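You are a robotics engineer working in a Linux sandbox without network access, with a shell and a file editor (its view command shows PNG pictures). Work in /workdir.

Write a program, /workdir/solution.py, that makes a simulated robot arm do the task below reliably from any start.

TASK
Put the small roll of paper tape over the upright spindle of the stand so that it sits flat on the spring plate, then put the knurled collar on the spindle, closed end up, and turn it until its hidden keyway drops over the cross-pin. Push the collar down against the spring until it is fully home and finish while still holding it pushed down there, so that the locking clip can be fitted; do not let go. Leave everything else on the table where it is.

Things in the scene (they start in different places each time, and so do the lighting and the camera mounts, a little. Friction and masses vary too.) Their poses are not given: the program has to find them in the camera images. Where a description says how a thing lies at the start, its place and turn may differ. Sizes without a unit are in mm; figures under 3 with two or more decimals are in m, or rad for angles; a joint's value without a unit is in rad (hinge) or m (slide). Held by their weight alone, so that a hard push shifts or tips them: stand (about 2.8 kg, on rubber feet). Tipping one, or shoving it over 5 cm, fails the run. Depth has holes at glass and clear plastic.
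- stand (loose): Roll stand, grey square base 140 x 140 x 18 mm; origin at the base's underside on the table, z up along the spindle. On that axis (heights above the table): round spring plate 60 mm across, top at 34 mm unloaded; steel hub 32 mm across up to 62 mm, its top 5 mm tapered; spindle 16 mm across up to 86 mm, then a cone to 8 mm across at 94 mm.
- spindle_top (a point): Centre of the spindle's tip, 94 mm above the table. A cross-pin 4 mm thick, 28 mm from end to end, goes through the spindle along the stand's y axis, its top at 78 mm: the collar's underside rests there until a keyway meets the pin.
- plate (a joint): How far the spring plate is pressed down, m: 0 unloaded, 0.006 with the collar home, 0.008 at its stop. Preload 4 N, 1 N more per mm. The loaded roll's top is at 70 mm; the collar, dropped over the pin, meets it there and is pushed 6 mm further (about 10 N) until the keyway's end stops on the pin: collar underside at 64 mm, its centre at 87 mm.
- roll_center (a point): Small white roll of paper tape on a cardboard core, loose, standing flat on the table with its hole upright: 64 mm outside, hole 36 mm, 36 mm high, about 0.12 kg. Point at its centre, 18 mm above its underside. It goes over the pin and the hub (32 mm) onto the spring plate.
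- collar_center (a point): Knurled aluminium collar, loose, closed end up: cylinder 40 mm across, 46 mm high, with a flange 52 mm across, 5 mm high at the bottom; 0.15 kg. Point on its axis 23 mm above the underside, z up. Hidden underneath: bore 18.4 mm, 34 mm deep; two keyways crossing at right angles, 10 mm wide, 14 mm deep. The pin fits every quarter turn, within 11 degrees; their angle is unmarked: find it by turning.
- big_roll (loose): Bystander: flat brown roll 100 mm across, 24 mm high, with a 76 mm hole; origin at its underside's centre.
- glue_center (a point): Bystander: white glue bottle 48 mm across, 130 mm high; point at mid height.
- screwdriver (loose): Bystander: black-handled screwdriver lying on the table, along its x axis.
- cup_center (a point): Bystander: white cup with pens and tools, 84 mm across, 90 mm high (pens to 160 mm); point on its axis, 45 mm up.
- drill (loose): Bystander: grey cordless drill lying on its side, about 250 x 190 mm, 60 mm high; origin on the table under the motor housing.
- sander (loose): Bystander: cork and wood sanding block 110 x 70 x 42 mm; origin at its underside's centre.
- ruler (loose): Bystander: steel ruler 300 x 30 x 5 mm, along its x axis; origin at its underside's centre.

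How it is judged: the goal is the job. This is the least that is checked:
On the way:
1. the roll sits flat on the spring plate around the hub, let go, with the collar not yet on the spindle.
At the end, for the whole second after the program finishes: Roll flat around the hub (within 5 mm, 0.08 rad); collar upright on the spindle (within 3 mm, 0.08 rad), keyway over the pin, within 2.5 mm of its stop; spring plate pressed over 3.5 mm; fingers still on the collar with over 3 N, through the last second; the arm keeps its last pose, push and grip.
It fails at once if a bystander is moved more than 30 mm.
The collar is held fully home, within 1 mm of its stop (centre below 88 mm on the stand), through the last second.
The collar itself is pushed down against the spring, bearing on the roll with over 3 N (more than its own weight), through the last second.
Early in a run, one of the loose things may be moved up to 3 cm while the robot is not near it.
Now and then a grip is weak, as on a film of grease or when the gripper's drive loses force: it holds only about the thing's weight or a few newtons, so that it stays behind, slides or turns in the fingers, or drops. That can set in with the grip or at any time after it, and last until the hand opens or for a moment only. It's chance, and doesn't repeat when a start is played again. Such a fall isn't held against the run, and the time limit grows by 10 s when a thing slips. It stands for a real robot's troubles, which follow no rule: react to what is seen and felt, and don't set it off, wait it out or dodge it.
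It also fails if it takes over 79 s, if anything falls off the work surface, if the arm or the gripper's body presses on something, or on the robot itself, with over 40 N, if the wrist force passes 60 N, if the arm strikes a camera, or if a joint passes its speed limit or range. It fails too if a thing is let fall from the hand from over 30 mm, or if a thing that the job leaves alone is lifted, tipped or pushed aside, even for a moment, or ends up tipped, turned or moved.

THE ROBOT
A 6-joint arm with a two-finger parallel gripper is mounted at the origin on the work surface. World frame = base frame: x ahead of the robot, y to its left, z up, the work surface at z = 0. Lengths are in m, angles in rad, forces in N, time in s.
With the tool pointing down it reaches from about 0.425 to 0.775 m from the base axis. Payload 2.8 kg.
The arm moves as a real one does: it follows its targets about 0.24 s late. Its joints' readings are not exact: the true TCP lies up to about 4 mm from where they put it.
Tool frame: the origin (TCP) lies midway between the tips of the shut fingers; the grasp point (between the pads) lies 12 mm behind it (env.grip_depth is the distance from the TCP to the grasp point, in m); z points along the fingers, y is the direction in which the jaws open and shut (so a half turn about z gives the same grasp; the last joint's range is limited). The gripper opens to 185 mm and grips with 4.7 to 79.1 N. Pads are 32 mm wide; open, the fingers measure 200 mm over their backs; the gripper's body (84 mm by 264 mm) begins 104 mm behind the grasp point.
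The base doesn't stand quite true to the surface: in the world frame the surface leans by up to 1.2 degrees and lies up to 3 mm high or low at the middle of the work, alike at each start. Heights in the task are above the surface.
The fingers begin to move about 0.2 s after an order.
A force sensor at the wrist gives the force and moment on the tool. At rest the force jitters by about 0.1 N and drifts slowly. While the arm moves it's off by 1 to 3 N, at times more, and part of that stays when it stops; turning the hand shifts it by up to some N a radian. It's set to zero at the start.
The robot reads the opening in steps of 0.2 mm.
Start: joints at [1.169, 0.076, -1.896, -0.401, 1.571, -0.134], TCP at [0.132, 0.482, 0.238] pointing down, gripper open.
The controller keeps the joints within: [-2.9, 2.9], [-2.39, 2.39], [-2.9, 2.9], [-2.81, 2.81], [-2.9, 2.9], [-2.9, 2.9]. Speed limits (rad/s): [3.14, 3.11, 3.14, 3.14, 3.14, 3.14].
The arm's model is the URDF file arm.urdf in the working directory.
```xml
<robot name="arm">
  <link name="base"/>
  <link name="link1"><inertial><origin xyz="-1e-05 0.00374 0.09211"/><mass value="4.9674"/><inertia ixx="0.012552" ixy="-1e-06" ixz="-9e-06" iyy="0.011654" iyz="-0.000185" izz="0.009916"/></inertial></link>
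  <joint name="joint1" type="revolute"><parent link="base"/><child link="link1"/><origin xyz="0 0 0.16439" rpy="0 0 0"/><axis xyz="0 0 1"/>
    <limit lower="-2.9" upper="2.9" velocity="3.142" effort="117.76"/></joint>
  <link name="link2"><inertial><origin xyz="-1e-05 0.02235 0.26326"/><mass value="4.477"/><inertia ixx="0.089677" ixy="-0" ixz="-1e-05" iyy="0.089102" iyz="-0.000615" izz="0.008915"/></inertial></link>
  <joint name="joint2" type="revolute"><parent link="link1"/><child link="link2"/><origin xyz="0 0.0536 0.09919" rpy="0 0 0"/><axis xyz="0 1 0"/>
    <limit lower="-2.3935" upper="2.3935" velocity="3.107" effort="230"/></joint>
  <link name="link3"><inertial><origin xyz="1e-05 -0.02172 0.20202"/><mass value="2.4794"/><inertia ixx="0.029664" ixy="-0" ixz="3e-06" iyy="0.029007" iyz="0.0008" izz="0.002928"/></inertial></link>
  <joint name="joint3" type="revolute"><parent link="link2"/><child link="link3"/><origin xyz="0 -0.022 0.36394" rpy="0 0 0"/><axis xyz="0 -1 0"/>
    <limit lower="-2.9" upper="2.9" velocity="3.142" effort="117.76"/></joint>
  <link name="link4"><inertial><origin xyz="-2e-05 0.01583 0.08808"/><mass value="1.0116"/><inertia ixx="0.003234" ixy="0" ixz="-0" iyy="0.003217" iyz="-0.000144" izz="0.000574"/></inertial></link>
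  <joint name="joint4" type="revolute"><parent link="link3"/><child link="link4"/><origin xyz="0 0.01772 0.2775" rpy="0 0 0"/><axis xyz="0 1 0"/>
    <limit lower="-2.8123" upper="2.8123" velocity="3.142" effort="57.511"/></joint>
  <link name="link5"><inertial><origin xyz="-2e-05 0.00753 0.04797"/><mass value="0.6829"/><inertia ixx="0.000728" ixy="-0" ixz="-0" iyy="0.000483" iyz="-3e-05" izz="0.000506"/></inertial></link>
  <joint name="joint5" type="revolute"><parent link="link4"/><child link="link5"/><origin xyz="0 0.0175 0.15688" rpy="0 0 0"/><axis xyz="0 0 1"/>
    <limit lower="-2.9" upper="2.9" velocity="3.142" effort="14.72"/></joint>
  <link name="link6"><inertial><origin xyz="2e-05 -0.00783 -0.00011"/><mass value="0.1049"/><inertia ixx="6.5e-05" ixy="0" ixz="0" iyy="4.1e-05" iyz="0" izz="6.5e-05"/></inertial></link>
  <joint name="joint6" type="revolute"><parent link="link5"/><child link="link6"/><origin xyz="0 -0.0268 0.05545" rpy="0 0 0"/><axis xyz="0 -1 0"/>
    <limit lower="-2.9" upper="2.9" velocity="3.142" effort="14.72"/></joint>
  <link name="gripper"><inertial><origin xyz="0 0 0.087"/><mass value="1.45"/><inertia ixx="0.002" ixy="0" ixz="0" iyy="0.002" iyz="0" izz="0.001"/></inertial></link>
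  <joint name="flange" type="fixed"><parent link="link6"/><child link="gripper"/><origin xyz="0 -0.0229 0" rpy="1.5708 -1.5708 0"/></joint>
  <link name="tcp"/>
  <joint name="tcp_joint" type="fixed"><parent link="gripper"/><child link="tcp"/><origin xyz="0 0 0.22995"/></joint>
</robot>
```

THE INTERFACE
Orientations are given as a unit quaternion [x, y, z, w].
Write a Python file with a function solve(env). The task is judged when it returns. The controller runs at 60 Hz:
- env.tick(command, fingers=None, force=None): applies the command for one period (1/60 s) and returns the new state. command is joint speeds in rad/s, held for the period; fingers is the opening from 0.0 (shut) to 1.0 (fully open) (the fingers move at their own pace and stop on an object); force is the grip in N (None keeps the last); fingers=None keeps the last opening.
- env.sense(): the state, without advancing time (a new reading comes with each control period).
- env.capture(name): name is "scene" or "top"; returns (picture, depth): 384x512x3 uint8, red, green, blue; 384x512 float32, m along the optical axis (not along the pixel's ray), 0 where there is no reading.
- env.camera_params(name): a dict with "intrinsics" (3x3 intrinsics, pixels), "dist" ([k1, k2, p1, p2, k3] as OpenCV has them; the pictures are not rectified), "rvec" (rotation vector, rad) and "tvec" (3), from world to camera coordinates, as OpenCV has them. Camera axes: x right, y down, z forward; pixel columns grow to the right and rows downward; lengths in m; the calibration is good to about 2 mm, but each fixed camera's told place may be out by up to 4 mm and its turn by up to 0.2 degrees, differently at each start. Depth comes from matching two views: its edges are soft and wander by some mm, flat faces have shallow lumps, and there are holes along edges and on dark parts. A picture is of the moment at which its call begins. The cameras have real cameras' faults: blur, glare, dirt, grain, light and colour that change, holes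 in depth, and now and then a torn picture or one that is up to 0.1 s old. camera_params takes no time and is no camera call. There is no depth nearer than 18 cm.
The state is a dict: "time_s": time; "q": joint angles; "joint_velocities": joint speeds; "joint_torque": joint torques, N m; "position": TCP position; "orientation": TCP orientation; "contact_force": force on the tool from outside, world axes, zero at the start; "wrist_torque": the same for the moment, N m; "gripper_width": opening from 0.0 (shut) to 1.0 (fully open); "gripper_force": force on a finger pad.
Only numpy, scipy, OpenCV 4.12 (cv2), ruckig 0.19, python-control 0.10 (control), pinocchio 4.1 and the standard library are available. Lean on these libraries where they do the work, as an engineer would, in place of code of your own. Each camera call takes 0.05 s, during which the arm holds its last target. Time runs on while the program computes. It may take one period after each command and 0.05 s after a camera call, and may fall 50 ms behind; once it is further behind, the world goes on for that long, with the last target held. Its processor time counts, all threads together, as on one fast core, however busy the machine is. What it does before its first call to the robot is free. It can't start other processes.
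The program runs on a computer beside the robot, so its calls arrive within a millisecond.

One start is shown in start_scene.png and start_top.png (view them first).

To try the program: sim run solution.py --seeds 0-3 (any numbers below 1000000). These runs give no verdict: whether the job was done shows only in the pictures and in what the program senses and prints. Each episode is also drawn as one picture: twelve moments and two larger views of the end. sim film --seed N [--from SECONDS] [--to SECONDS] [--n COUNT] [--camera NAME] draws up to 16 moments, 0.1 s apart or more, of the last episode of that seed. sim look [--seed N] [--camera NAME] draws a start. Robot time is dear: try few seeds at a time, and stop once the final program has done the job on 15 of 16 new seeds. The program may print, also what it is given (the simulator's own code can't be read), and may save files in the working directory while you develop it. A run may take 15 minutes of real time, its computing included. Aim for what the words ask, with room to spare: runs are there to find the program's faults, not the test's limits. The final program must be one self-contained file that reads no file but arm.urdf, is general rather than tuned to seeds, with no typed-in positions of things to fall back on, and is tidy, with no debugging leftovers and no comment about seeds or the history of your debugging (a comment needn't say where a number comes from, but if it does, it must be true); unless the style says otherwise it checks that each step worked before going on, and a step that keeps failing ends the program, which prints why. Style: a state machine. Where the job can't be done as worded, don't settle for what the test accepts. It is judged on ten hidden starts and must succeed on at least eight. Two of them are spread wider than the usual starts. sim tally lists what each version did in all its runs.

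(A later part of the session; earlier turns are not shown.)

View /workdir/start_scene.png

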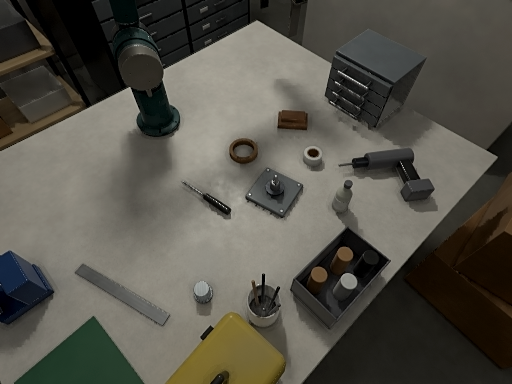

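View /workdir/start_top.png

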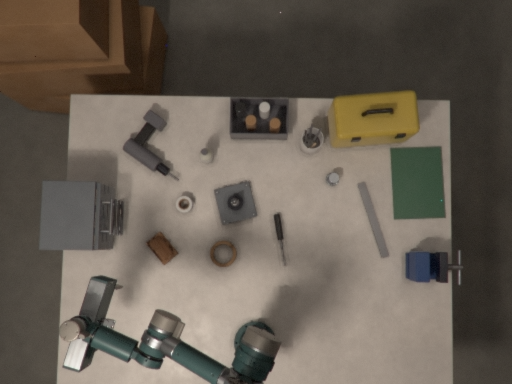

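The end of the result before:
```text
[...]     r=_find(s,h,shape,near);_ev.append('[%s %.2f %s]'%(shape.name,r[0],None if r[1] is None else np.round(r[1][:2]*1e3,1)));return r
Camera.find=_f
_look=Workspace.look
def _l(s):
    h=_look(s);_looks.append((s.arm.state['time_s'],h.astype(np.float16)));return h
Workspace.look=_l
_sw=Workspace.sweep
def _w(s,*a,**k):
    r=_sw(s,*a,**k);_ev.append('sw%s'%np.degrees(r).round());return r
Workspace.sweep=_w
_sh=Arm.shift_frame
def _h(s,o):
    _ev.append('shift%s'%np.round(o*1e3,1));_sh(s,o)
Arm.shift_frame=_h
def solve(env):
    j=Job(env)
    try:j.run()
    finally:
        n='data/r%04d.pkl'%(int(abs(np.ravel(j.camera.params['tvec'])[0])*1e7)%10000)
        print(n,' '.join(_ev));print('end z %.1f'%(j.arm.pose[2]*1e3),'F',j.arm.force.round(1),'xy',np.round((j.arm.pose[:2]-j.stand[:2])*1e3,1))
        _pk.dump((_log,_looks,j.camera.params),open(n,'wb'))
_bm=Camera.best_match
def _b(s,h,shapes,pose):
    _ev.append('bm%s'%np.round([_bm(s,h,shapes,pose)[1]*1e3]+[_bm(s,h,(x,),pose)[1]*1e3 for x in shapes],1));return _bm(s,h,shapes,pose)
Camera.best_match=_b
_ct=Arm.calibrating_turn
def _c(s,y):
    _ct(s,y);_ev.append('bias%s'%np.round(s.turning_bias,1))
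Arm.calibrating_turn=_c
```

```bash
cd /workdir && sed -n 316,560p solution.py
```

```bash
cd /workdir && sed -n 560,768p solution.py; cat pl.py ed.py
```

View /workdir/pics/film_95_3010.png

View /workdir/pics/film_95_3014.png

```text
        return np.linalg.norm(tints[0] - tints[1]) < 0.07

    def match(self, heights, shape, xy):
        """Slide the shape's image over the neighbourhood of xy; yields rough (cost, pose)."""
        window = self.window(shape, xy)
        if window is None:
            return
        rows, cols = window
        reach = int(0.07 * self.focal / np.linalg.norm(self.eye - [*xy, 0]))
        v0, u0 = max(rows.start - reach, 0), max(cols.start - reach, 0)
        area = heights[v0:rows.stop + reach, u0:cols.stop + reach]
        if area.max() < 0.5 * shape.top:
            return
        u, v = self.pixels([*xy, shape.top / 2])[0]
        for yaw in np.radians([0, 30, 60] if shape.base else [0]):
            template = self.render(shape, [*xy, yaw], window, fine=1)
            mask = cv2.dilate(np.float32(template > 0.002), np.ones((3, 3)))
            cost, _, (du, dv), _ = cv2.minMaxLoc(cv2.matchTemplate(area, template, cv2.TM_SQDIFF, mask=mask))
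            at = round(v + v0 + dv - rows.start), round(u + u0 + du - cols.start)
            yield cost / mask.sum(), np.r_[self.ground[at] + self.slope[at] * shape.top / 2, yaw]


class Arm:
    """Cartesian motion, touch and grip."""

    STIFFNESS = 8000.0                                      # of the arm under a vertical load, N/m
    LEAD = np.array([0.12, 0.12, 0.14, 0.12, 0.12, 0.12])   # s of joint speed added to cut the lag
    JOINT_SPEED = 2.3

    def __init__(self, env, table):
        self.env, self.table = env, table.copy()
        self.model = pin.buildModelFromUrdf("arm.urdf")
        self.data = self.model.createData()
        self.tcp = self.model.getFrameId("tcp")
        self.opening, self.grip, self.held = MAX_OPENING, FIRM_GRIP, None
        self.forces = deque(maxlen=8)
        self.zero = np.zeros(6)
        self.turning_bias = 0j      # side force error that turns with the hand, as x + iy
        self.state = env.sense()
        self.q_goal = self.q_sent = np.array(self.state["q"])
        self.read()
        self.target = self.pose.copy()

    def tcp_frame(self, q):
        pin.framesForwardKinematics(self.model, self.data, q)
        return self.table.actInv(self.data.oMf[self.tcp])

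    def solve_ik(self, pose, iterations=3):
        c, s = np.cos(pose[3]), np.sin(pose[3])
        goal = pin.SE3(np.array([[c, s, 0], [s, -c, 0], [0, 0, -1]]), np.array(pose[:3]))
        q = self.q_goal
        for _ in range(iterations):
            error = pin.log6(self.tcp_frame(q).actInv(goal)).vector
            step = np.linalg.solve(pin.computeFrameJacobian(self.model, self.data, q, self.tcp), error)
            q = q + step / max(1, np.abs(step).max() / 0.4)
        return q

    def joint_points(self, pose):
        self.tcp_frame(self.solve_ik(pose, 12))
        return np.array([self.table.actInv(joint.translation) for joint in list(self.data.oMi)[1:]])

    def read(self):
        state = self.state
        frame = self.tcp_frame(np.array(state["q"]))
        yaw = np.arctan2(frame.rotation[1, 0], frame.rotation[0, 0])
        expected = state["q"][0] - state["q"][5]
        self.pose = np.r_[frame.translation, yaw + 2 * np.pi * round((expected - yaw) / (2 * np.pi))]
        wrench = (np.array([state["contact_force"], state["wrist_torque"]]) @ self.table.rotation).ravel()
        bias = self.turning_bias * np.exp(1j * yaw)
        self.forces.append(wrench - [bias.real, bias.imag, 0, 0, 0, 0])
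        self.force, self.moment = np.split(np.mean(list(self.forces)[-2:], axis=0) - self.zero, 2)
        self.width = state["gripper_width"] * MAX_OPENING

    def tare(self):
        self.zero = np.mean(self.forces, axis=0)
        self.read()

    def calibrating_turn(self, yaw):
        """Turn the free hand in place, and learn the force sensor's turning bias and the joints' sag."""
        self.tare()
        before = self.pose[3]
        self.move([*self.target[:3], yaw], limit=9.0)
        self.wait(0.45)
        change = np.mean(self.forces, axis=0) - self.zero
        self.turning_bias += complex(*change[:2]) / (np.exp(1j * self.pose[3]) - np.exp(1j * before))
        self.q_goal = self.q_sent = np.array(self.state["q"])
        self.target = self.pose.copy()
        self.wait(self.forces.maxlen * DT)

    def shift_frame(self, offset):
        """Move the frame so that what was at `offset` is at the origin; the arm stays where it is."""
        self.table.translation = self.table.act(np.array(offset, float))
        self.target[:3] -= offset
        self.read()

    def step(self, target, lead=False):
        """Run one control period towards a pose, watching that the part stays in the hand."""
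        q = self.solve_ik(target)
        aim = q + self.LEAD * (q - self.q_goal) / DT if lead else q
        speed = (aim - self.q_sent) / DT
        speed /= max(1, np.abs(speed).max() / self.JOINT_SPEED)
        self.target, self.q_goal, self.q_sent = np.array(target, float), q, self.q_sent + speed * DT
        self.state = self.env.tick(speed, self.opening / MAX_OPENING, self.grip)
        self.read()
        if self.held and self.width < self.held.width - 0.006:
            part, self.held = self.held, None
            self.opening = part.opening
            self.halt()
            raise Lost(part)

    def wait(self, seconds):
        for _ in range(round(seconds / DT)):
            self.step(self.target)

    def halt(self):
        """Stop where the arm is, rather than where it was heading."""
        self.step(self.pose)
        self.wait(0.3)

    def settle(self, tolerance=0.0015):
        for _ in range(round(0.8 / DT)):
            error = self.target - self.pose
            if np.linalg.norm(error[:3]) < tolerance and abs(error[3]) < 0.02:
                return
            self.step(self.target)

    def move(self, goal, speed=0.45, accel=1.2, limit=15.0):
        """Move in a straight line; a change of force beyond `limit` is a fault."""
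        q = self.solve_ik(goal, 20)
        if np.linalg.norm(self.tcp_frame(q).translation - goal[:3]) > 0.001 or abs(q[2]) < 0.2:
            raise Fault("the arm cannot reach that far")
        request = ruckig.InputParameter(4)
        request.current_position, request.target_position = list(self.target), list(goal)
        request.max_velocity = [speed] * 3 + [1.6]
        request.max_acceleration = [accel] * 3 + [5.0]
        request.max_jerk = [6 * accel] * 3 + [30.0]
        request.synchronization = ruckig.Synchronization.Phase
        path = ruckig.Trajectory(4)
        ruckig.Ruckig(4).calculate(request, path)
        start = self.force
        if not self.turning_bias:       # until it is learnt, a turn alone shifts the reading
            limit += 10 * abs(goal[3] - self.target[3])
        for t in np.arange(DT, path.duration + DT, DT):
            self.step(path.at_time(min(t, path.duration))[0], lead=True)
            if min(np.linalg.norm(self.force - start), np.linalg.norm(self.force)) > limit:
                self.halt()
                raise Fault("the hand met something on its way")

    def move_z(self, z, speed=0.25, **options):
        self.move([*self.target[:2], z, self.target[3]], speed, **options)

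    def drive(self, sink, turn=0.0):
        """One period of sinking and turning at the given rates while giving way to side forces."""
        side = self.force[:2]
        size = np.linalg.norm(side)
        give = side / max(size, 1e-6) * min(3.5e-4 * max(size - 1.5, 0), 0.004)
        self.step(self.target + np.r_[give, -sink, turn] * DT, lead=True)
        if np.linalg.norm(self.force) > 40:
            self.halt()
            raise Fault("the contact force grew too large")

    def lower(self, z, speed, force):
        """Sink until the TCP is down to z or the push reaches `force`; returns the height of contact, if any."""
        while self.pose[2] > z:
            if self.force[2] > force:
                touched = self.pose[2]
                self.step(np.r_[self.target[:2], touched - force / self.STIFFNESS, self.target[3]])
                return touched
            if self.target[2] < self.pose[2] - 0.02:
                raise Fault("the arm does not follow its target")
            self.drive(speed)
        return None

    def insert(self, z, speed, force):
        """Sink to z, slowing and giving way to whatever guides the part; False if it stalls on the way."""
        heights = deque(maxlen=round(0.8 / DT))
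        for _ in range(round(8.0 / DT)):
            if self.pose[2] <= z:
                return True
            if self.force[2] < force / 3:
                self.drive(speed)
            elif speed > 0.015:
                speed = 0.015
                self.step(np.r_[self.target[:2], self.pose[2] - force / self.STIFFNESS, self.target[3]])
            else:
                self.press(force)
            heights.append(self.pose[2])
            if len(heights) == heights.maxlen and heights[0] - heights[-1] < 0.0003:
                break
        return False

    def press(self, force, turn=0.0):
        """One period of building up a push.  The joints stick when reversed, so a small excess is left alone."""
        lack = force - self.force[2]
        self.drive(np.clip(8e-4 * (lack if lack > 0 else min(lack + 12, 0)), -0.004, 0.008), turn)

    def open(self, opening):
        self.held, self.opening = None, opening
        for _ in range(round(1.5 / DT)):
            if abs(self.width - opening) < 0.002:
                return
            self.step(self.target)
        raise Fault("the fingers do not reach their opening")

    def close(self, force):
        """Shut the fingers until they stall; returns the width."""
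        self.opening, self.grip = 0.0, force
        self.wait(0.25)
        widths = deque(maxlen=6)
        for _ in range(round(1.5 / DT)):
            self.step(self.target)
            widths.append(self.width)
            if len(widths) == widths.maxlen and np.ptp(widths) < 0.0003:
                break
        return self.width


class Workspace:
    """What stands on the table, as last seen past the arm, and where that leaves room for the hand."""

    INNER_REACH, OUTER_REACH = 0.39, 0.78
    MAY_HIDE = 0.03
    TALLEST = 0.3       # anything taller is taken for the robot

    def __init__(self, camera, arm):
        self.camera, self.arm = camera, arm
        self.memory = np.full(camera.ground.shape[:2], np.nan, np.float32)
        self.outside = np.empty((0, 3))

    def add_outside(self, other):
        """Take from another camera the tall things that lie outside the main one's picture."""
        heights = other.heights(3)
        points = other.points(heights, (heights > 0.08) & (heights < self.TALLEST))
        joints = self.arm.joint_points(self.arm.pose)
        points = points[np.linalg.norm(points[:, None, :2] - joints[:, :2], axis=2).min(1) > 0.25]
        if len(points):
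            pixels = self.camera.pixels(points)
            self.outside = points[((pixels < 0) | (pixels > (511, 383))).any(1)]

    def boxes(self):
        part = self.arm.held
        return hand_boxes(part.width, part.shape.top) if part else hand_boxes(self.arm.opening)

    def robot_mask(self, pose):
        camera = self.camera
```

```text
        camera = self.camera
        mask = np.zeros(self.memory.shape, np.uint8)
        for box in self.boxes():
            cv2.fillConvexPoly(mask, cv2.convexHull(camera.pixels(box.corners(pose)).astype(np.int32)), 1)
        joints = self.arm.joint_points(pose)
        pixels = camera.pixels(joints).astype(int).tolist()
        for i, radius in enumerate((0.11, 0.13, 0.13, 0.08, 0.07)):
            distance = np.linalg.norm(joints[i:i + 2] - camera.eye, axis=1).min()
            cv2.line(mask, pixels[i], pixels[i + 1], 1, int(2 * radius * camera.focal / distance))
        return cv2.dilate(mask, np.ones((13, 13))) > 0

    def look(self):
        """Heights with the robot blanked out; they also refresh the memory."""
        heights = self.camera.heights()
        too_tall = cv2.dilate(np.uint8(heights > self.TALLEST), np.ones((15, 15))) > 0
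        heights[self.robot_mask(self.arm.pose) | too_tall] = np.nan
        self.memory = np.where(np.isnan(heights), self.memory, heights)
        return heights

    def without(self, shape, pose):
        """The remembered heights, less what a shape accounts for."""
        ceiling = cv2.dilate(self.camera.expected(shape, pose), np.ones((3, 3))) + 0.007
        return np.where(self.memory < ceiling, np.float32(0), self.memory)

    def forget(self, shape, pose):
        self.memory = self.without(shape, pose)

    def obstacles(self, heights):
        """Points (x, y, height).  Thin things read short in depth, so a tall reading may be a pen's tip."""
        heights = self.camera.sharpen(heights)
        points = np.r_[self.camera.points(heights, heights > 0.009), self.outside]
        height = points[:, 2]
        points[:, 2] = np.where(height > 0.105, np.maximum(height + 0.015, PEN_TOP + 0.005), 1.2 * height)
        return points

    def safe_height(self, start, goal):
        """The lowest TCP height at which the hand can cross from one pose to another."""
        points, change = self.obstacles(self.memory), np.subtract(goal, start)
        points = points[points[:, 2] > 0.08]
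        height = HOVER
        for share in np.linspace(0, 1, int(np.linalg.norm(change[:2]) / 0.025 + abs(change[3]) / 0.2) + 2):
            pose = start + share * change
            near = points[np.abs(points[:, :2] - pose[:2]).max(1) < 0.18]
            for box in self.boxes():
                below = near[box.gaps(near, pose) < 0.025, 2]
                height = max(height, below.max(initial=0) + 0.008 - box.bottom)
        return height

    def neighbours(self, shape, pose):
        """The obstacle points that the hand could meet while working at a shape."""
        points = self.obstacles(self.without(shape, pose))
        distance = np.linalg.norm(points[:, :2] - pose[:2], axis=1)
        return points[(distance > shape.core.radius + 0.003) & (distance < 0.22)]

    @staticmethod
    def room(points, pose, opening):
        """Distance from the hand to the nearest point, counted up to 25 mm."""
        room = 0.025
        for box in hand_boxes(opening):
            near = points[points[:, 2] > pose[2] + box.bottom - room]
            below = np.maximum(pose[2] + box.bottom - near[:, 2], 0)
            room = np.hypot(box.gaps(near, pose), below).min(initial=room)
        return room

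    def sweep(self, shape, pose, z, opening, spans, least=0.002):
        """First and last yaw of a free turn of the hand about a shape: the first of `spans` (deg) to fit."""
        points = self.neighbours(shape, pose)
        yaws = np.arctan2(pose[1], pose[0]) + np.radians(np.arange(-150, 151, 5))
        room = np.array([self.room(points, np.r_[pose[:2], z, yaw], opening) for yaw in yaws])
        for needed, span in product((0.018, 0.010, least), spans):
            steps = span // 5
            worst = np.lib.stride_tricks.sliding_window_view(room, steps + 1).min(1)
            options = [(abs(first - self.arm.target[3]) - 150 * worst[i], first, last)
                       for i in np.flatnonzero(worst >= needed)
                       for first, last in (yaws[[i, i + steps]], yaws[[i + steps, i]])]
            if options:
                return min(options)[1:]
        raise Fault(f"there is no room for the hand at the {shape.name}")

    def hemmed_in(self, part, pose):
        """Whether something is too close to a part for it to be gripped low and lifted straight up."""
        points = self.neighbours(part.shape, pose)
        touching = np.linalg.norm(points[:, :2] - pose[:2], axis=1) < part.shape.radius + 0.008
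        room = max(self.room(points, np.r_[pose[:2], part.grip_height, yaw], part.opening)
                   for yaw in np.radians(np.arange(0, 360, 5)))
        return room < 0.008 or np.count_nonzero(points[touching, 2] > 0.025) > 3

    def way_out(self, part, hand):
        """The (x, y) to which the hand can draw a hemmed-in part for the most room."""
        points = self.neighbours(part.shape, np.r_[hand[:2], 0])

        def clearances(xy):
            around = np.linalg.norm(points[:, :2] - xy, axis=1).min(initial=0.07) - part.shape.radius
            return np.array([around, self.room(points, np.r_[xy, hand[2:]], part.opening)])

        floor = np.minimum(clearances(hand[:2]) - 0.003, 0.003)
        options = []
        for angle in np.radians(np.arange(0, 360, 15)):
            tightest = np.inf
            for distance in np.arange(0.01, 0.061, 0.01):
                xy = hand[:2] + distance * jaw_axis(angle)
                clear = clearances(xy)
                if (clear < floor).any() or not self.INNER_REACH < np.linalg.norm(xy) < self.OUTER_REACH - 0.015:
                    break
                tightest = min(tightest, clear.min())
                options.append((clear.sum() + tightest - 0.1 * distance, *xy))
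        return np.array(max(options)[1:]) if options else hand[:2]

    def hidden(self, outlines, hand):
        """Share of a shape that the arm would hide, from the outlines of its core and of the whole."""
        mask = self.robot_mask(hand)
        core, whole = (np.count_nonzero(mask & outline) / max(np.count_nonzero(outline), 1) for outline in outlines)
        return max(core, whole / 4)

    def outlines(self, shape, pose):
        return self.camera.outline(shape.core, pose), self.camera.outline(shape, pose)

    def in_sight(self, shape, pose):
        return self.hidden(self.outlines(shape, pose), self.arm.target) < self.MAY_HIDE

    def viewpoint(self, shape, pose, yaw):
        """A pose close to a shape from which the arm does not hide it."""
        away = np.arctan2(*(pose[:2] - self.camera.eye[:2])[::-1])
        options = []
        for distance, angle, z in product((0, 0.04, 0.08, 0.12, 0.17), (0, -0.7, 0.7, -1.4, 1.4), (HOVER, 0.2, 0.26)):
            xy = pose[:2] + distance * np.array([np.cos(away + angle), np.sin(away + angle)])
            if self.INNER_REACH < np.linalg.norm(xy) < self.OUTER_REACH and (distance or not angle):
                detour = np.linalg.norm(xy - self.arm.target[:2]) + distance + 2 * z
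                options.append((detour, np.r_[xy, z, within_wrist_range(xy, yaw)]))
        if not options:
            raise Fault(f"the {shape.name} is out of reach")
        outlines, tried = self.outlines(shape, pose), []
        for _, view in sorted(options, key=lambda option: option[0]):
            tried.append((self.hidden(outlines, view), view))
            if tried[-1][0] < self.MAY_HIDE:
                break
        return min(tried, key=lambda option: option[0])[1]


class State(Enum):
    SURVEY = auto()
    FEEL_STAND = auto()
    FETCH_ROLL = auto()
    PLACE_ROLL = auto()
    CHECK_ROLL = auto()
    FETCH_COLLAR = auto()
    PLACE_COLLAR = auto()
    FIND_COLLAR = auto()
    REGRIP_COLLAR = auto()
    SEAT_COLLAR = auto()
    TURN_COLLAR = auto()
    PRESS_HOME = auto()
    DONE = auto()


class Job:
    """The state machine: each state is a method that checks its own result and returns the next state."""

    # Where to go on after a fault; a state not listed is tried again.
    RECOVERY = {State.SEAT_COLLAR: State.PLACE_COLLAR, State.TURN_COLLAR: State.REGRIP_COLLAR,
                State.PRESS_HOME: State.REGRIP_COLLAR}

    def __init__(self, env):
        self.camera = Camera(env, "scene")
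        self.arm = Arm(env, self.camera.table)
        self.space = Workspace(self.camera, self.arm)
        self.space.add_outside(Camera(env, "top"))
        self.seen = {}              # last known (x, y, yaw) of the roll and the collar
        self.stand = None           # (x, y, yaw) of the stand
        self.turn_end = None        # yaw up to which the collar may be turned
        self.failures = Counter()

    def run(self):
        state = State.SURVEY
        while state is not State.DONE:
            try:
                state = getattr(self, state.name.lower())()
            except Fault as fault:
                self.failures[state] += 1
                print(f"{self.arm.state['time_s']:.1f} s, {state.name}: {fault}")
                if self.failures[state] >= MAX_FAILURES:
                    print(f"Giving up: {state.name} failed {MAX_FAILURES} times.")
                    return
                state = self.after_loss(fault.part) if isinstance(fault, Lost) else self.RECOVERY.get(state, state)
        print(f"Collar held home with {self.arm.force[2]:.0f} N at {self.arm.state['time_s']:.1f} s.")

    def after_loss(self, part):
        """A part that slipped lies about below the hand; over the stand, it may have landed on the spindle."""
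        self.seen[part] = np.r_[self.arm.pose[:2], 0]
        if np.linalg.norm(self.arm.pose[:2] - self.stand[:2]) < 0.1:
            return State.CHECK_ROLL if part is ROLL else State.FIND_COLLAR
        return State.FETCH_ROLL if part is ROLL else State.FETCH_COLLAR

    # Shared actions

    def travel(self, goal):
        """Go up, across and down to a pose, clear of everything in between."""
        arm = self.arm
        goal = np.r_[goal[:3], within_wrist_range(goal[:2], goal[3])]
        height = self.space.safe_height(arm.target, goal)
        if arm.target[2] < height - 0.002:
            arm.move_z(height)
        arm.move([*goal[:2], max(height, goal[2]), goal[3]], speed=0.3 if arm.held else 0.45)
        if height > goal[2] + 0.002:
            here = max(self.space.safe_height(arm.target, arm.target), goal[2])
            arm.move_z(here)

    def look_again(self, shape, pose):
        """Take a new look at a shape; its old image must not linger as an obstacle if it has moved."""
import pickle,sys,numpy as np,matplotlib; matplotlib.use('Agg'); import matplotlib.pyplot as plt
log=pickle.load(open(sys.argv[1],'rb'))[0];L=np.array([l[1] for l in log]);T=[l[0] for l in log]
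t0,t1=(float(sys.argv[2]),float(sys.argv[3])) if len(sys.argv)>2 else (0,999)
m=(L[:,0]>=t0)&(L[:,0]<=t1);L=L[m];T=[x for x,k in zip(T,m) if k];t=L[:,0]
fig,ax=plt.subplots(6,1,figsize=(20,15),sharex=True)
ax[0].plot(t,L[:,3]*1e3,t,L[:,7]*1e3);ax[0].set_ylabel('z')
ax[1].plot(t,(L[:,5:8]-L[:,1:4])*1e3);ax[1].set_ylim(-5,5);ax[1].set_ylabel('err')
ax[2].plot(t,L[:,9:12]);ax[2].set_ylabel('F');ax[3].plot(t,L[:,12:15]);ax[3].set_ylabel('M');ax[4].plot(t,L[:,15:18]);ax[4].set_ylim(0,100);ax[5].plot(t,L[:,4],t,L[:,8])
for i in range(len(T)):
    if i==0 or T[i]!=T[i-1]:
        ax[0].text(t[i],ax[0].get_ylim()[1],T[i],rotation=30)
        for a in ax:a.axvline(t[i],c='k',lw=.5)
for a in ax:a.grid()
plt.tight_layout();plt.savefig('pics/a.png',dpi=85)
import re
s=open('solution.py').read()
def rep(a,b,n=1):
    global s
    assert s.count(a)>=1,a
    s=s.replace(a,b) if n==0 else s.replace(a,b,n)
def between(a,b,new):
    global s
    i=s.index(a);j=s.index(b,i);s=s[:i]+new+s[j:]
def save(): open('solution.py','w').write(s)
```

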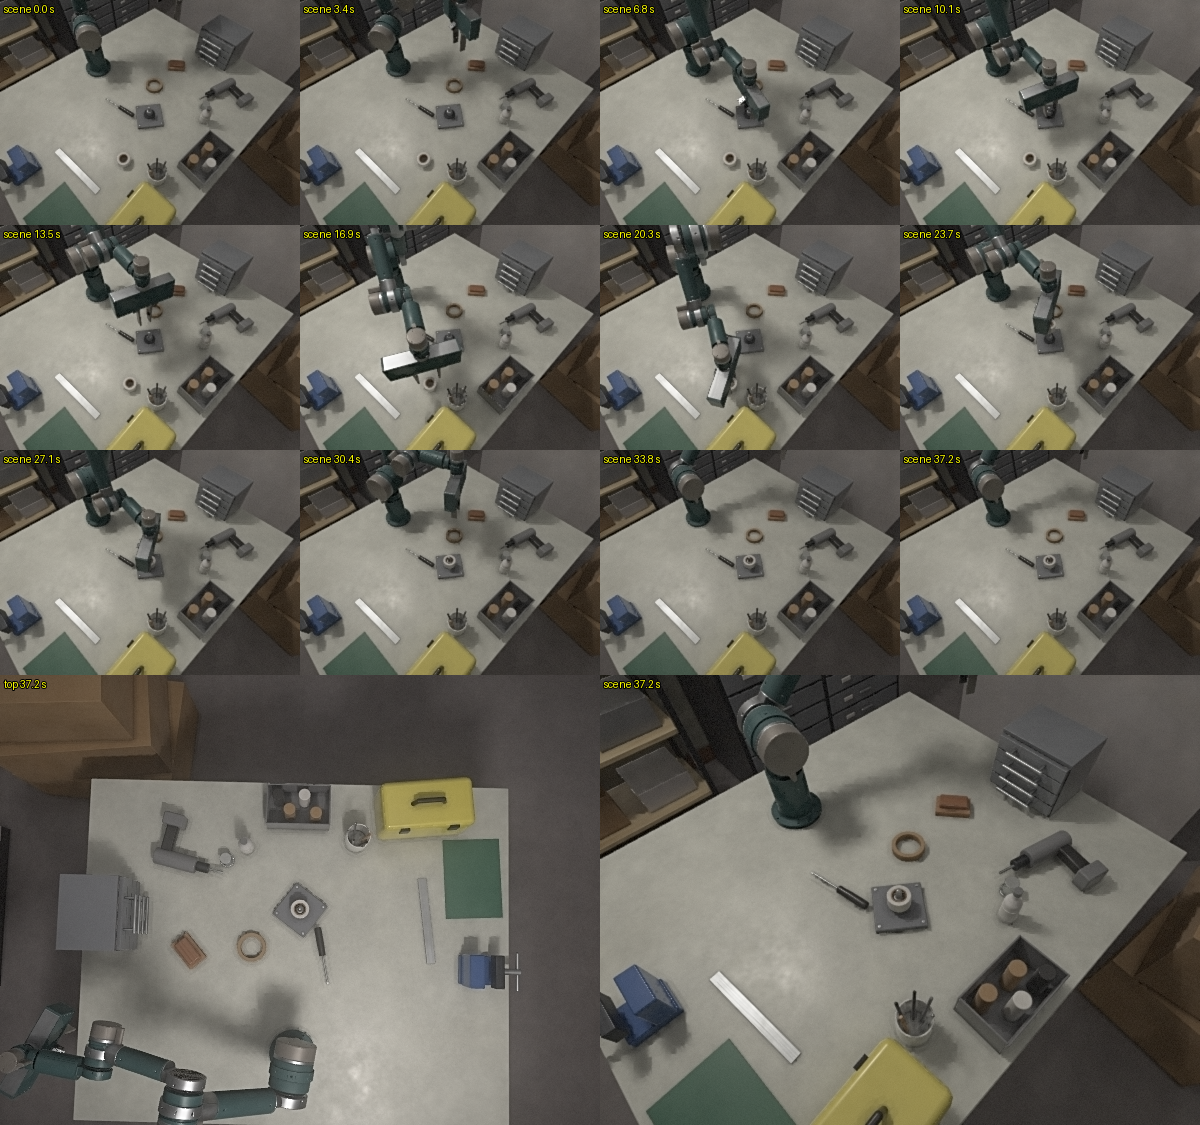

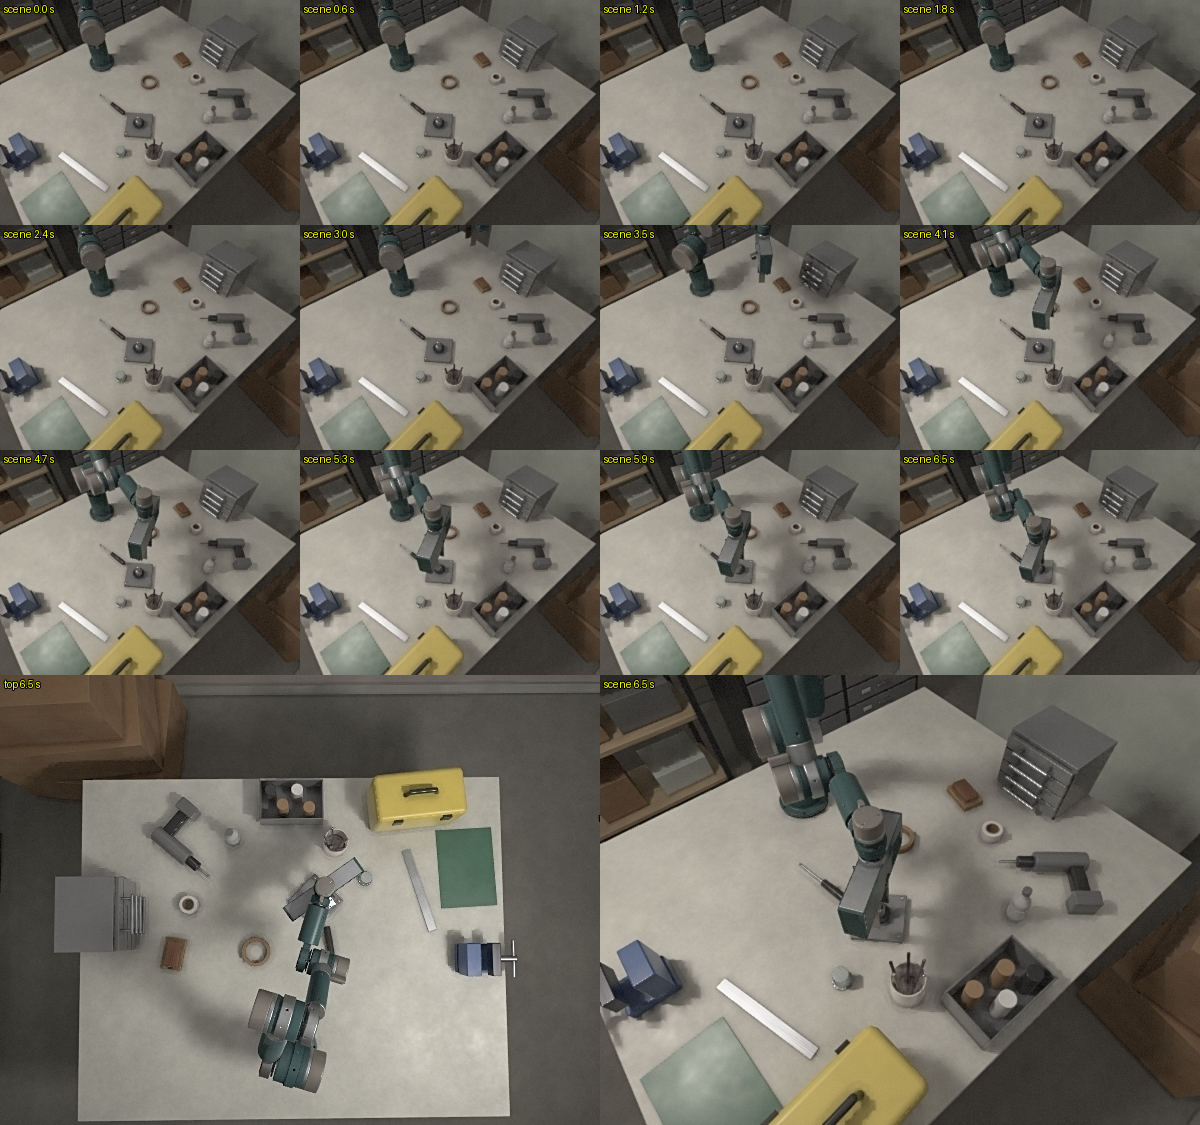

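```bash
cd /workdir && cp solution.py final_v1.py && cat solution.py dbg_tail.py > dbg.py; sim run dbg.py --seeds 3010 | grep -v drawn; sim film --seed 3014 --from 4.2 --to 6.5 --n 12; ls data | head -50; ls data | wc -l
```

```text
seed 3010: ran (36.94 s, 2.42 s of it while the program computed)
  peaks (forces smoothed over 0.04 s; joint_speed as a share of its limit): {'wrist_N': 13.42, 'joint_speed': 0.54}
  printed:
    32.3 s, FETCH_COLLAR: no upright collar is to be seen
    32.3 s, FETCH_COLLAR: no upright collar is to be seen
    32.3 s, FETCH_COLLAR: no upright collar is to be seen
    35.0 s, FETCH_COLLAR: no upright collar is to be seen
    Giving up: FETCH_COLLAR failed 4 times.
    data/r3618.pkl survey@0.1 [stand 0.24 [496.5 -16.9]] [roll 0.24 [ 590.3 -269.2]] [collar 0.62 [103.3 742.6]] feel_stand@0.1 sw[ 73. -17.] [stand 0.28 [496.  -15.4]] sw[ 73. -17.] [stand 0.13 [494.5 -13.5]] bias(0.6-2.4j) [stand 0.25 [495.3 -15.7]] [stand 0.20 [495.7 -15.3]] shift[-1.9 -0.8 -2.3] fetch_roll@13.4 sw[ -15. -105.] [roll 0.25 [ 609.6 -247.6]] sw[-17.  28.] place_roll@21.2 sw[28. 28.] [stand 0.26 [495.9 -15.7]] sw[28. 28.] check_roll@27.3 [stand 0.62 [494.8 -15.4]] [stand with roll 0.31 [497.1 -16.7]] bm[ 3.4 13.3  3.4] fetch_collar@28.8 sw[ 27. -63.] [collar 7.04 [114.7 745.4]] [collar 0.82 [636.5 351.9]] fetch_collar@32.3 sw[ 27. -63.] [collar 7.22 [110.6 751. ]] [collar 0.85 [637.7 356.7]] fetch_collar@32.3 sw[ 27. -63.] [collar 1.73 [139.5 654.4]] [collar 0.88 [636.9 356.1]] fetch_collar@32.3 sw[ 67. 142.] [collar 0.74 [ 92.9 736.3]] [collar 0.91 [636.7 356.8]]
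    end z 145.5 F [0.1 0.1 1.4] xy [-428.7  741.4]
1 run
picture: /workdir/pics/part_1_3014.png
exp.pkl
r3140.pkl
r3618.pkl
r7692.pkl
s0.pkl
s1.pkl
s11.pkl
s14.pkl
s17.pkl
s18.pkl
s2.pkl
s2004.pkl
s21.pkl
s22.pkl
s26.pkl
s27.pkl
s29.pkl
s3.pkl
s32.pkl
s34.pkl
s36.pkl
s38.pkl
s39.pkl
s4.pkl
s40.pkl
s44.pkl
s47.pkl
s5.pkl
s52.pkl
s53.pkl
s58.pkl
s6.pkl
s61.pkl
s7.pkl
top_14.png
top_15.png
top_16.png
top_17.png
top_18.png
top_19.png
top_20.png
top_21.png
top_22.png
top_23.png
top_24.png
top_25.png
top_26.png
top_27.png
top_28.png
top_29.png
82
```

View /workdir/pics/part_1_3014.png

```bash
cd /workdir && sim run dbg.py --seeds 3014 | grep -v drawn; ls -t data | head -3; ls; cat probe.py; cat scan.py | head -60; sim --help
```

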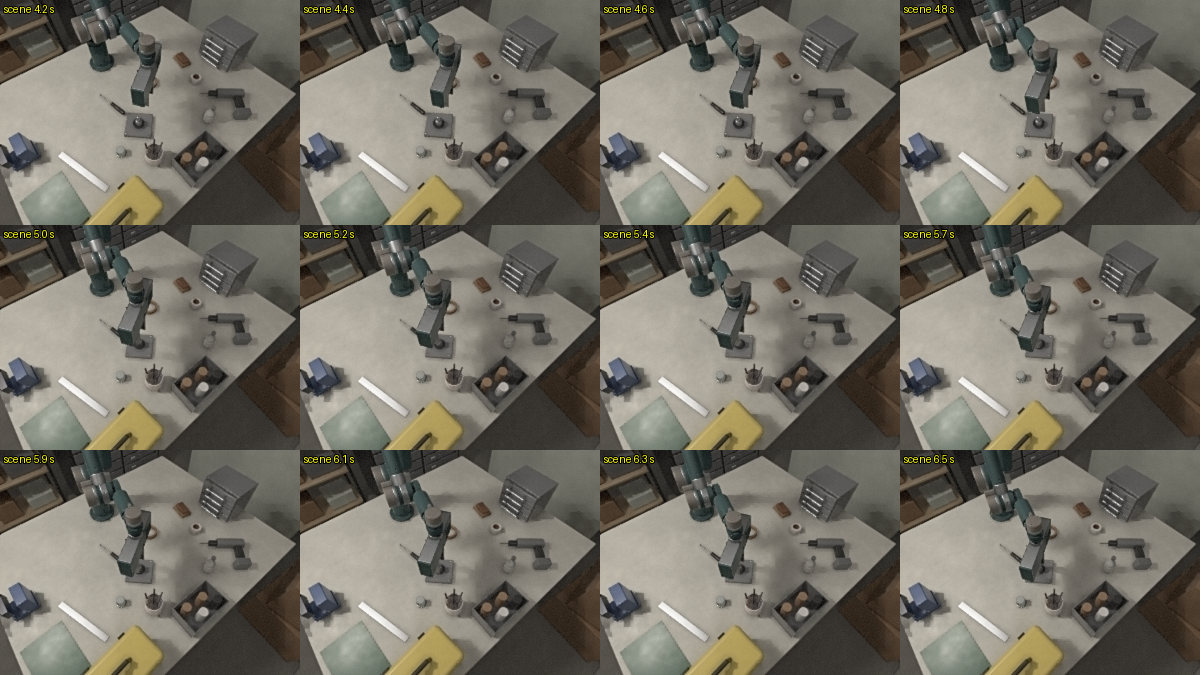

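```text
seed 3014: stopped at 6.76 s: the force at the wrist passed 60 N (6.76 s, 1.28 s of it while the program computed)
  peaks (forces smoothed over 0.04 s; joint_speed as a share of its limit): {'wrist_N': 62.35, 'joint_speed': 0.45}
  printed:
    data/r3948.pkl survey@0.1 [stand 0.19 [524.5 -99.3]] [roll 0.22 [498.6 363.4]] [collar 0.24 [ 584.3 -256.1]] feel_stand@0.1 sw[ 34. -56.] [stand 0.18 [524.4 -99.3]] sw[ 34. -56.] [stand inf [505.8 -77.6]]
    end z 74.9 F [-38.7   8.9  75.2] xy [ 0.8 -0.2]
1 run
r3948.pkl
r3618.pkl
r7692.pkl
arm.urdf
base.py
data
dbg.py
dbg_tail.py
e1.py
e10.py
e11.py
e12.py
e13.py
e14.py
e15.py
e16.py
e2.py
e3.py
e4.py
e5.py
e6.py
e7.py
e8.py
e9.py
ed.py
exp.py
exp_tail.py
final_v1.py
inj1.py
inj2.py
inj3.py
inj_tail.py
pics
pl.py
probe.py
scan.py
solution.py
start_scene.png
start_top.png
v1.py
v10.py
v11.py
v12.py
v13.py
v2.py
v3.py
v4.py
v5.py
v6.py
v7.py
v8.py
v9.py
vis.py
import numpy as np, pickle, os, time
def solve(env):
    d={'cam':{n:env.camera_params(n) for n in('scene','top')},'s':env.sense(),'gd':env.grip_depth,'scene':[],'top':[]}
    for i in range(6):
        for n in('scene','top'): d[n].append(env.capture(n))
    k=len([f for f in os.listdir('data') if f.startswith('p')])
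    name='data/p_%04d.pkl'%(int(abs(np.ravel(d['cam']['scene']['tvec'])[0])*1e7)%10000)
    pickle.dump(d,open(name,'wb'))
    print(name)
import pickle,numpy as np,glob,sys
for f in sorted(glob.glob('data/r*.pkl')):
    log=pickle.load(open(f,'rb'))[0]
    if not log:continue
    L=np.array([l[1] for l in log]);T=np.array([l[0] for l in log])
    m=np.isin(T,['place_roll','place_collar','turn_collar'])&(L[:,17]==0)
    k=np.flatnonzero((T=='turn_collar')&(L[:,11]>3));r=np.flatnonzero((T=='place_roll')&(L[:,11]>3)&(L[:,7]<.07))
    if m.any():print(f,'min grip %.1f'%L[m,16].min(),'pin z',L[k[:1],7].round(4),'plate z',L[r[:1],7].round(4),'lat %.1f'%np.hypot(L[m,9],L[m,10]).max())
usage: sim [-h] {run,look,film,tally} ...

positional arguments:
  {run,look,film,tally}

options:
  -h, --help            show this help message and exit
```

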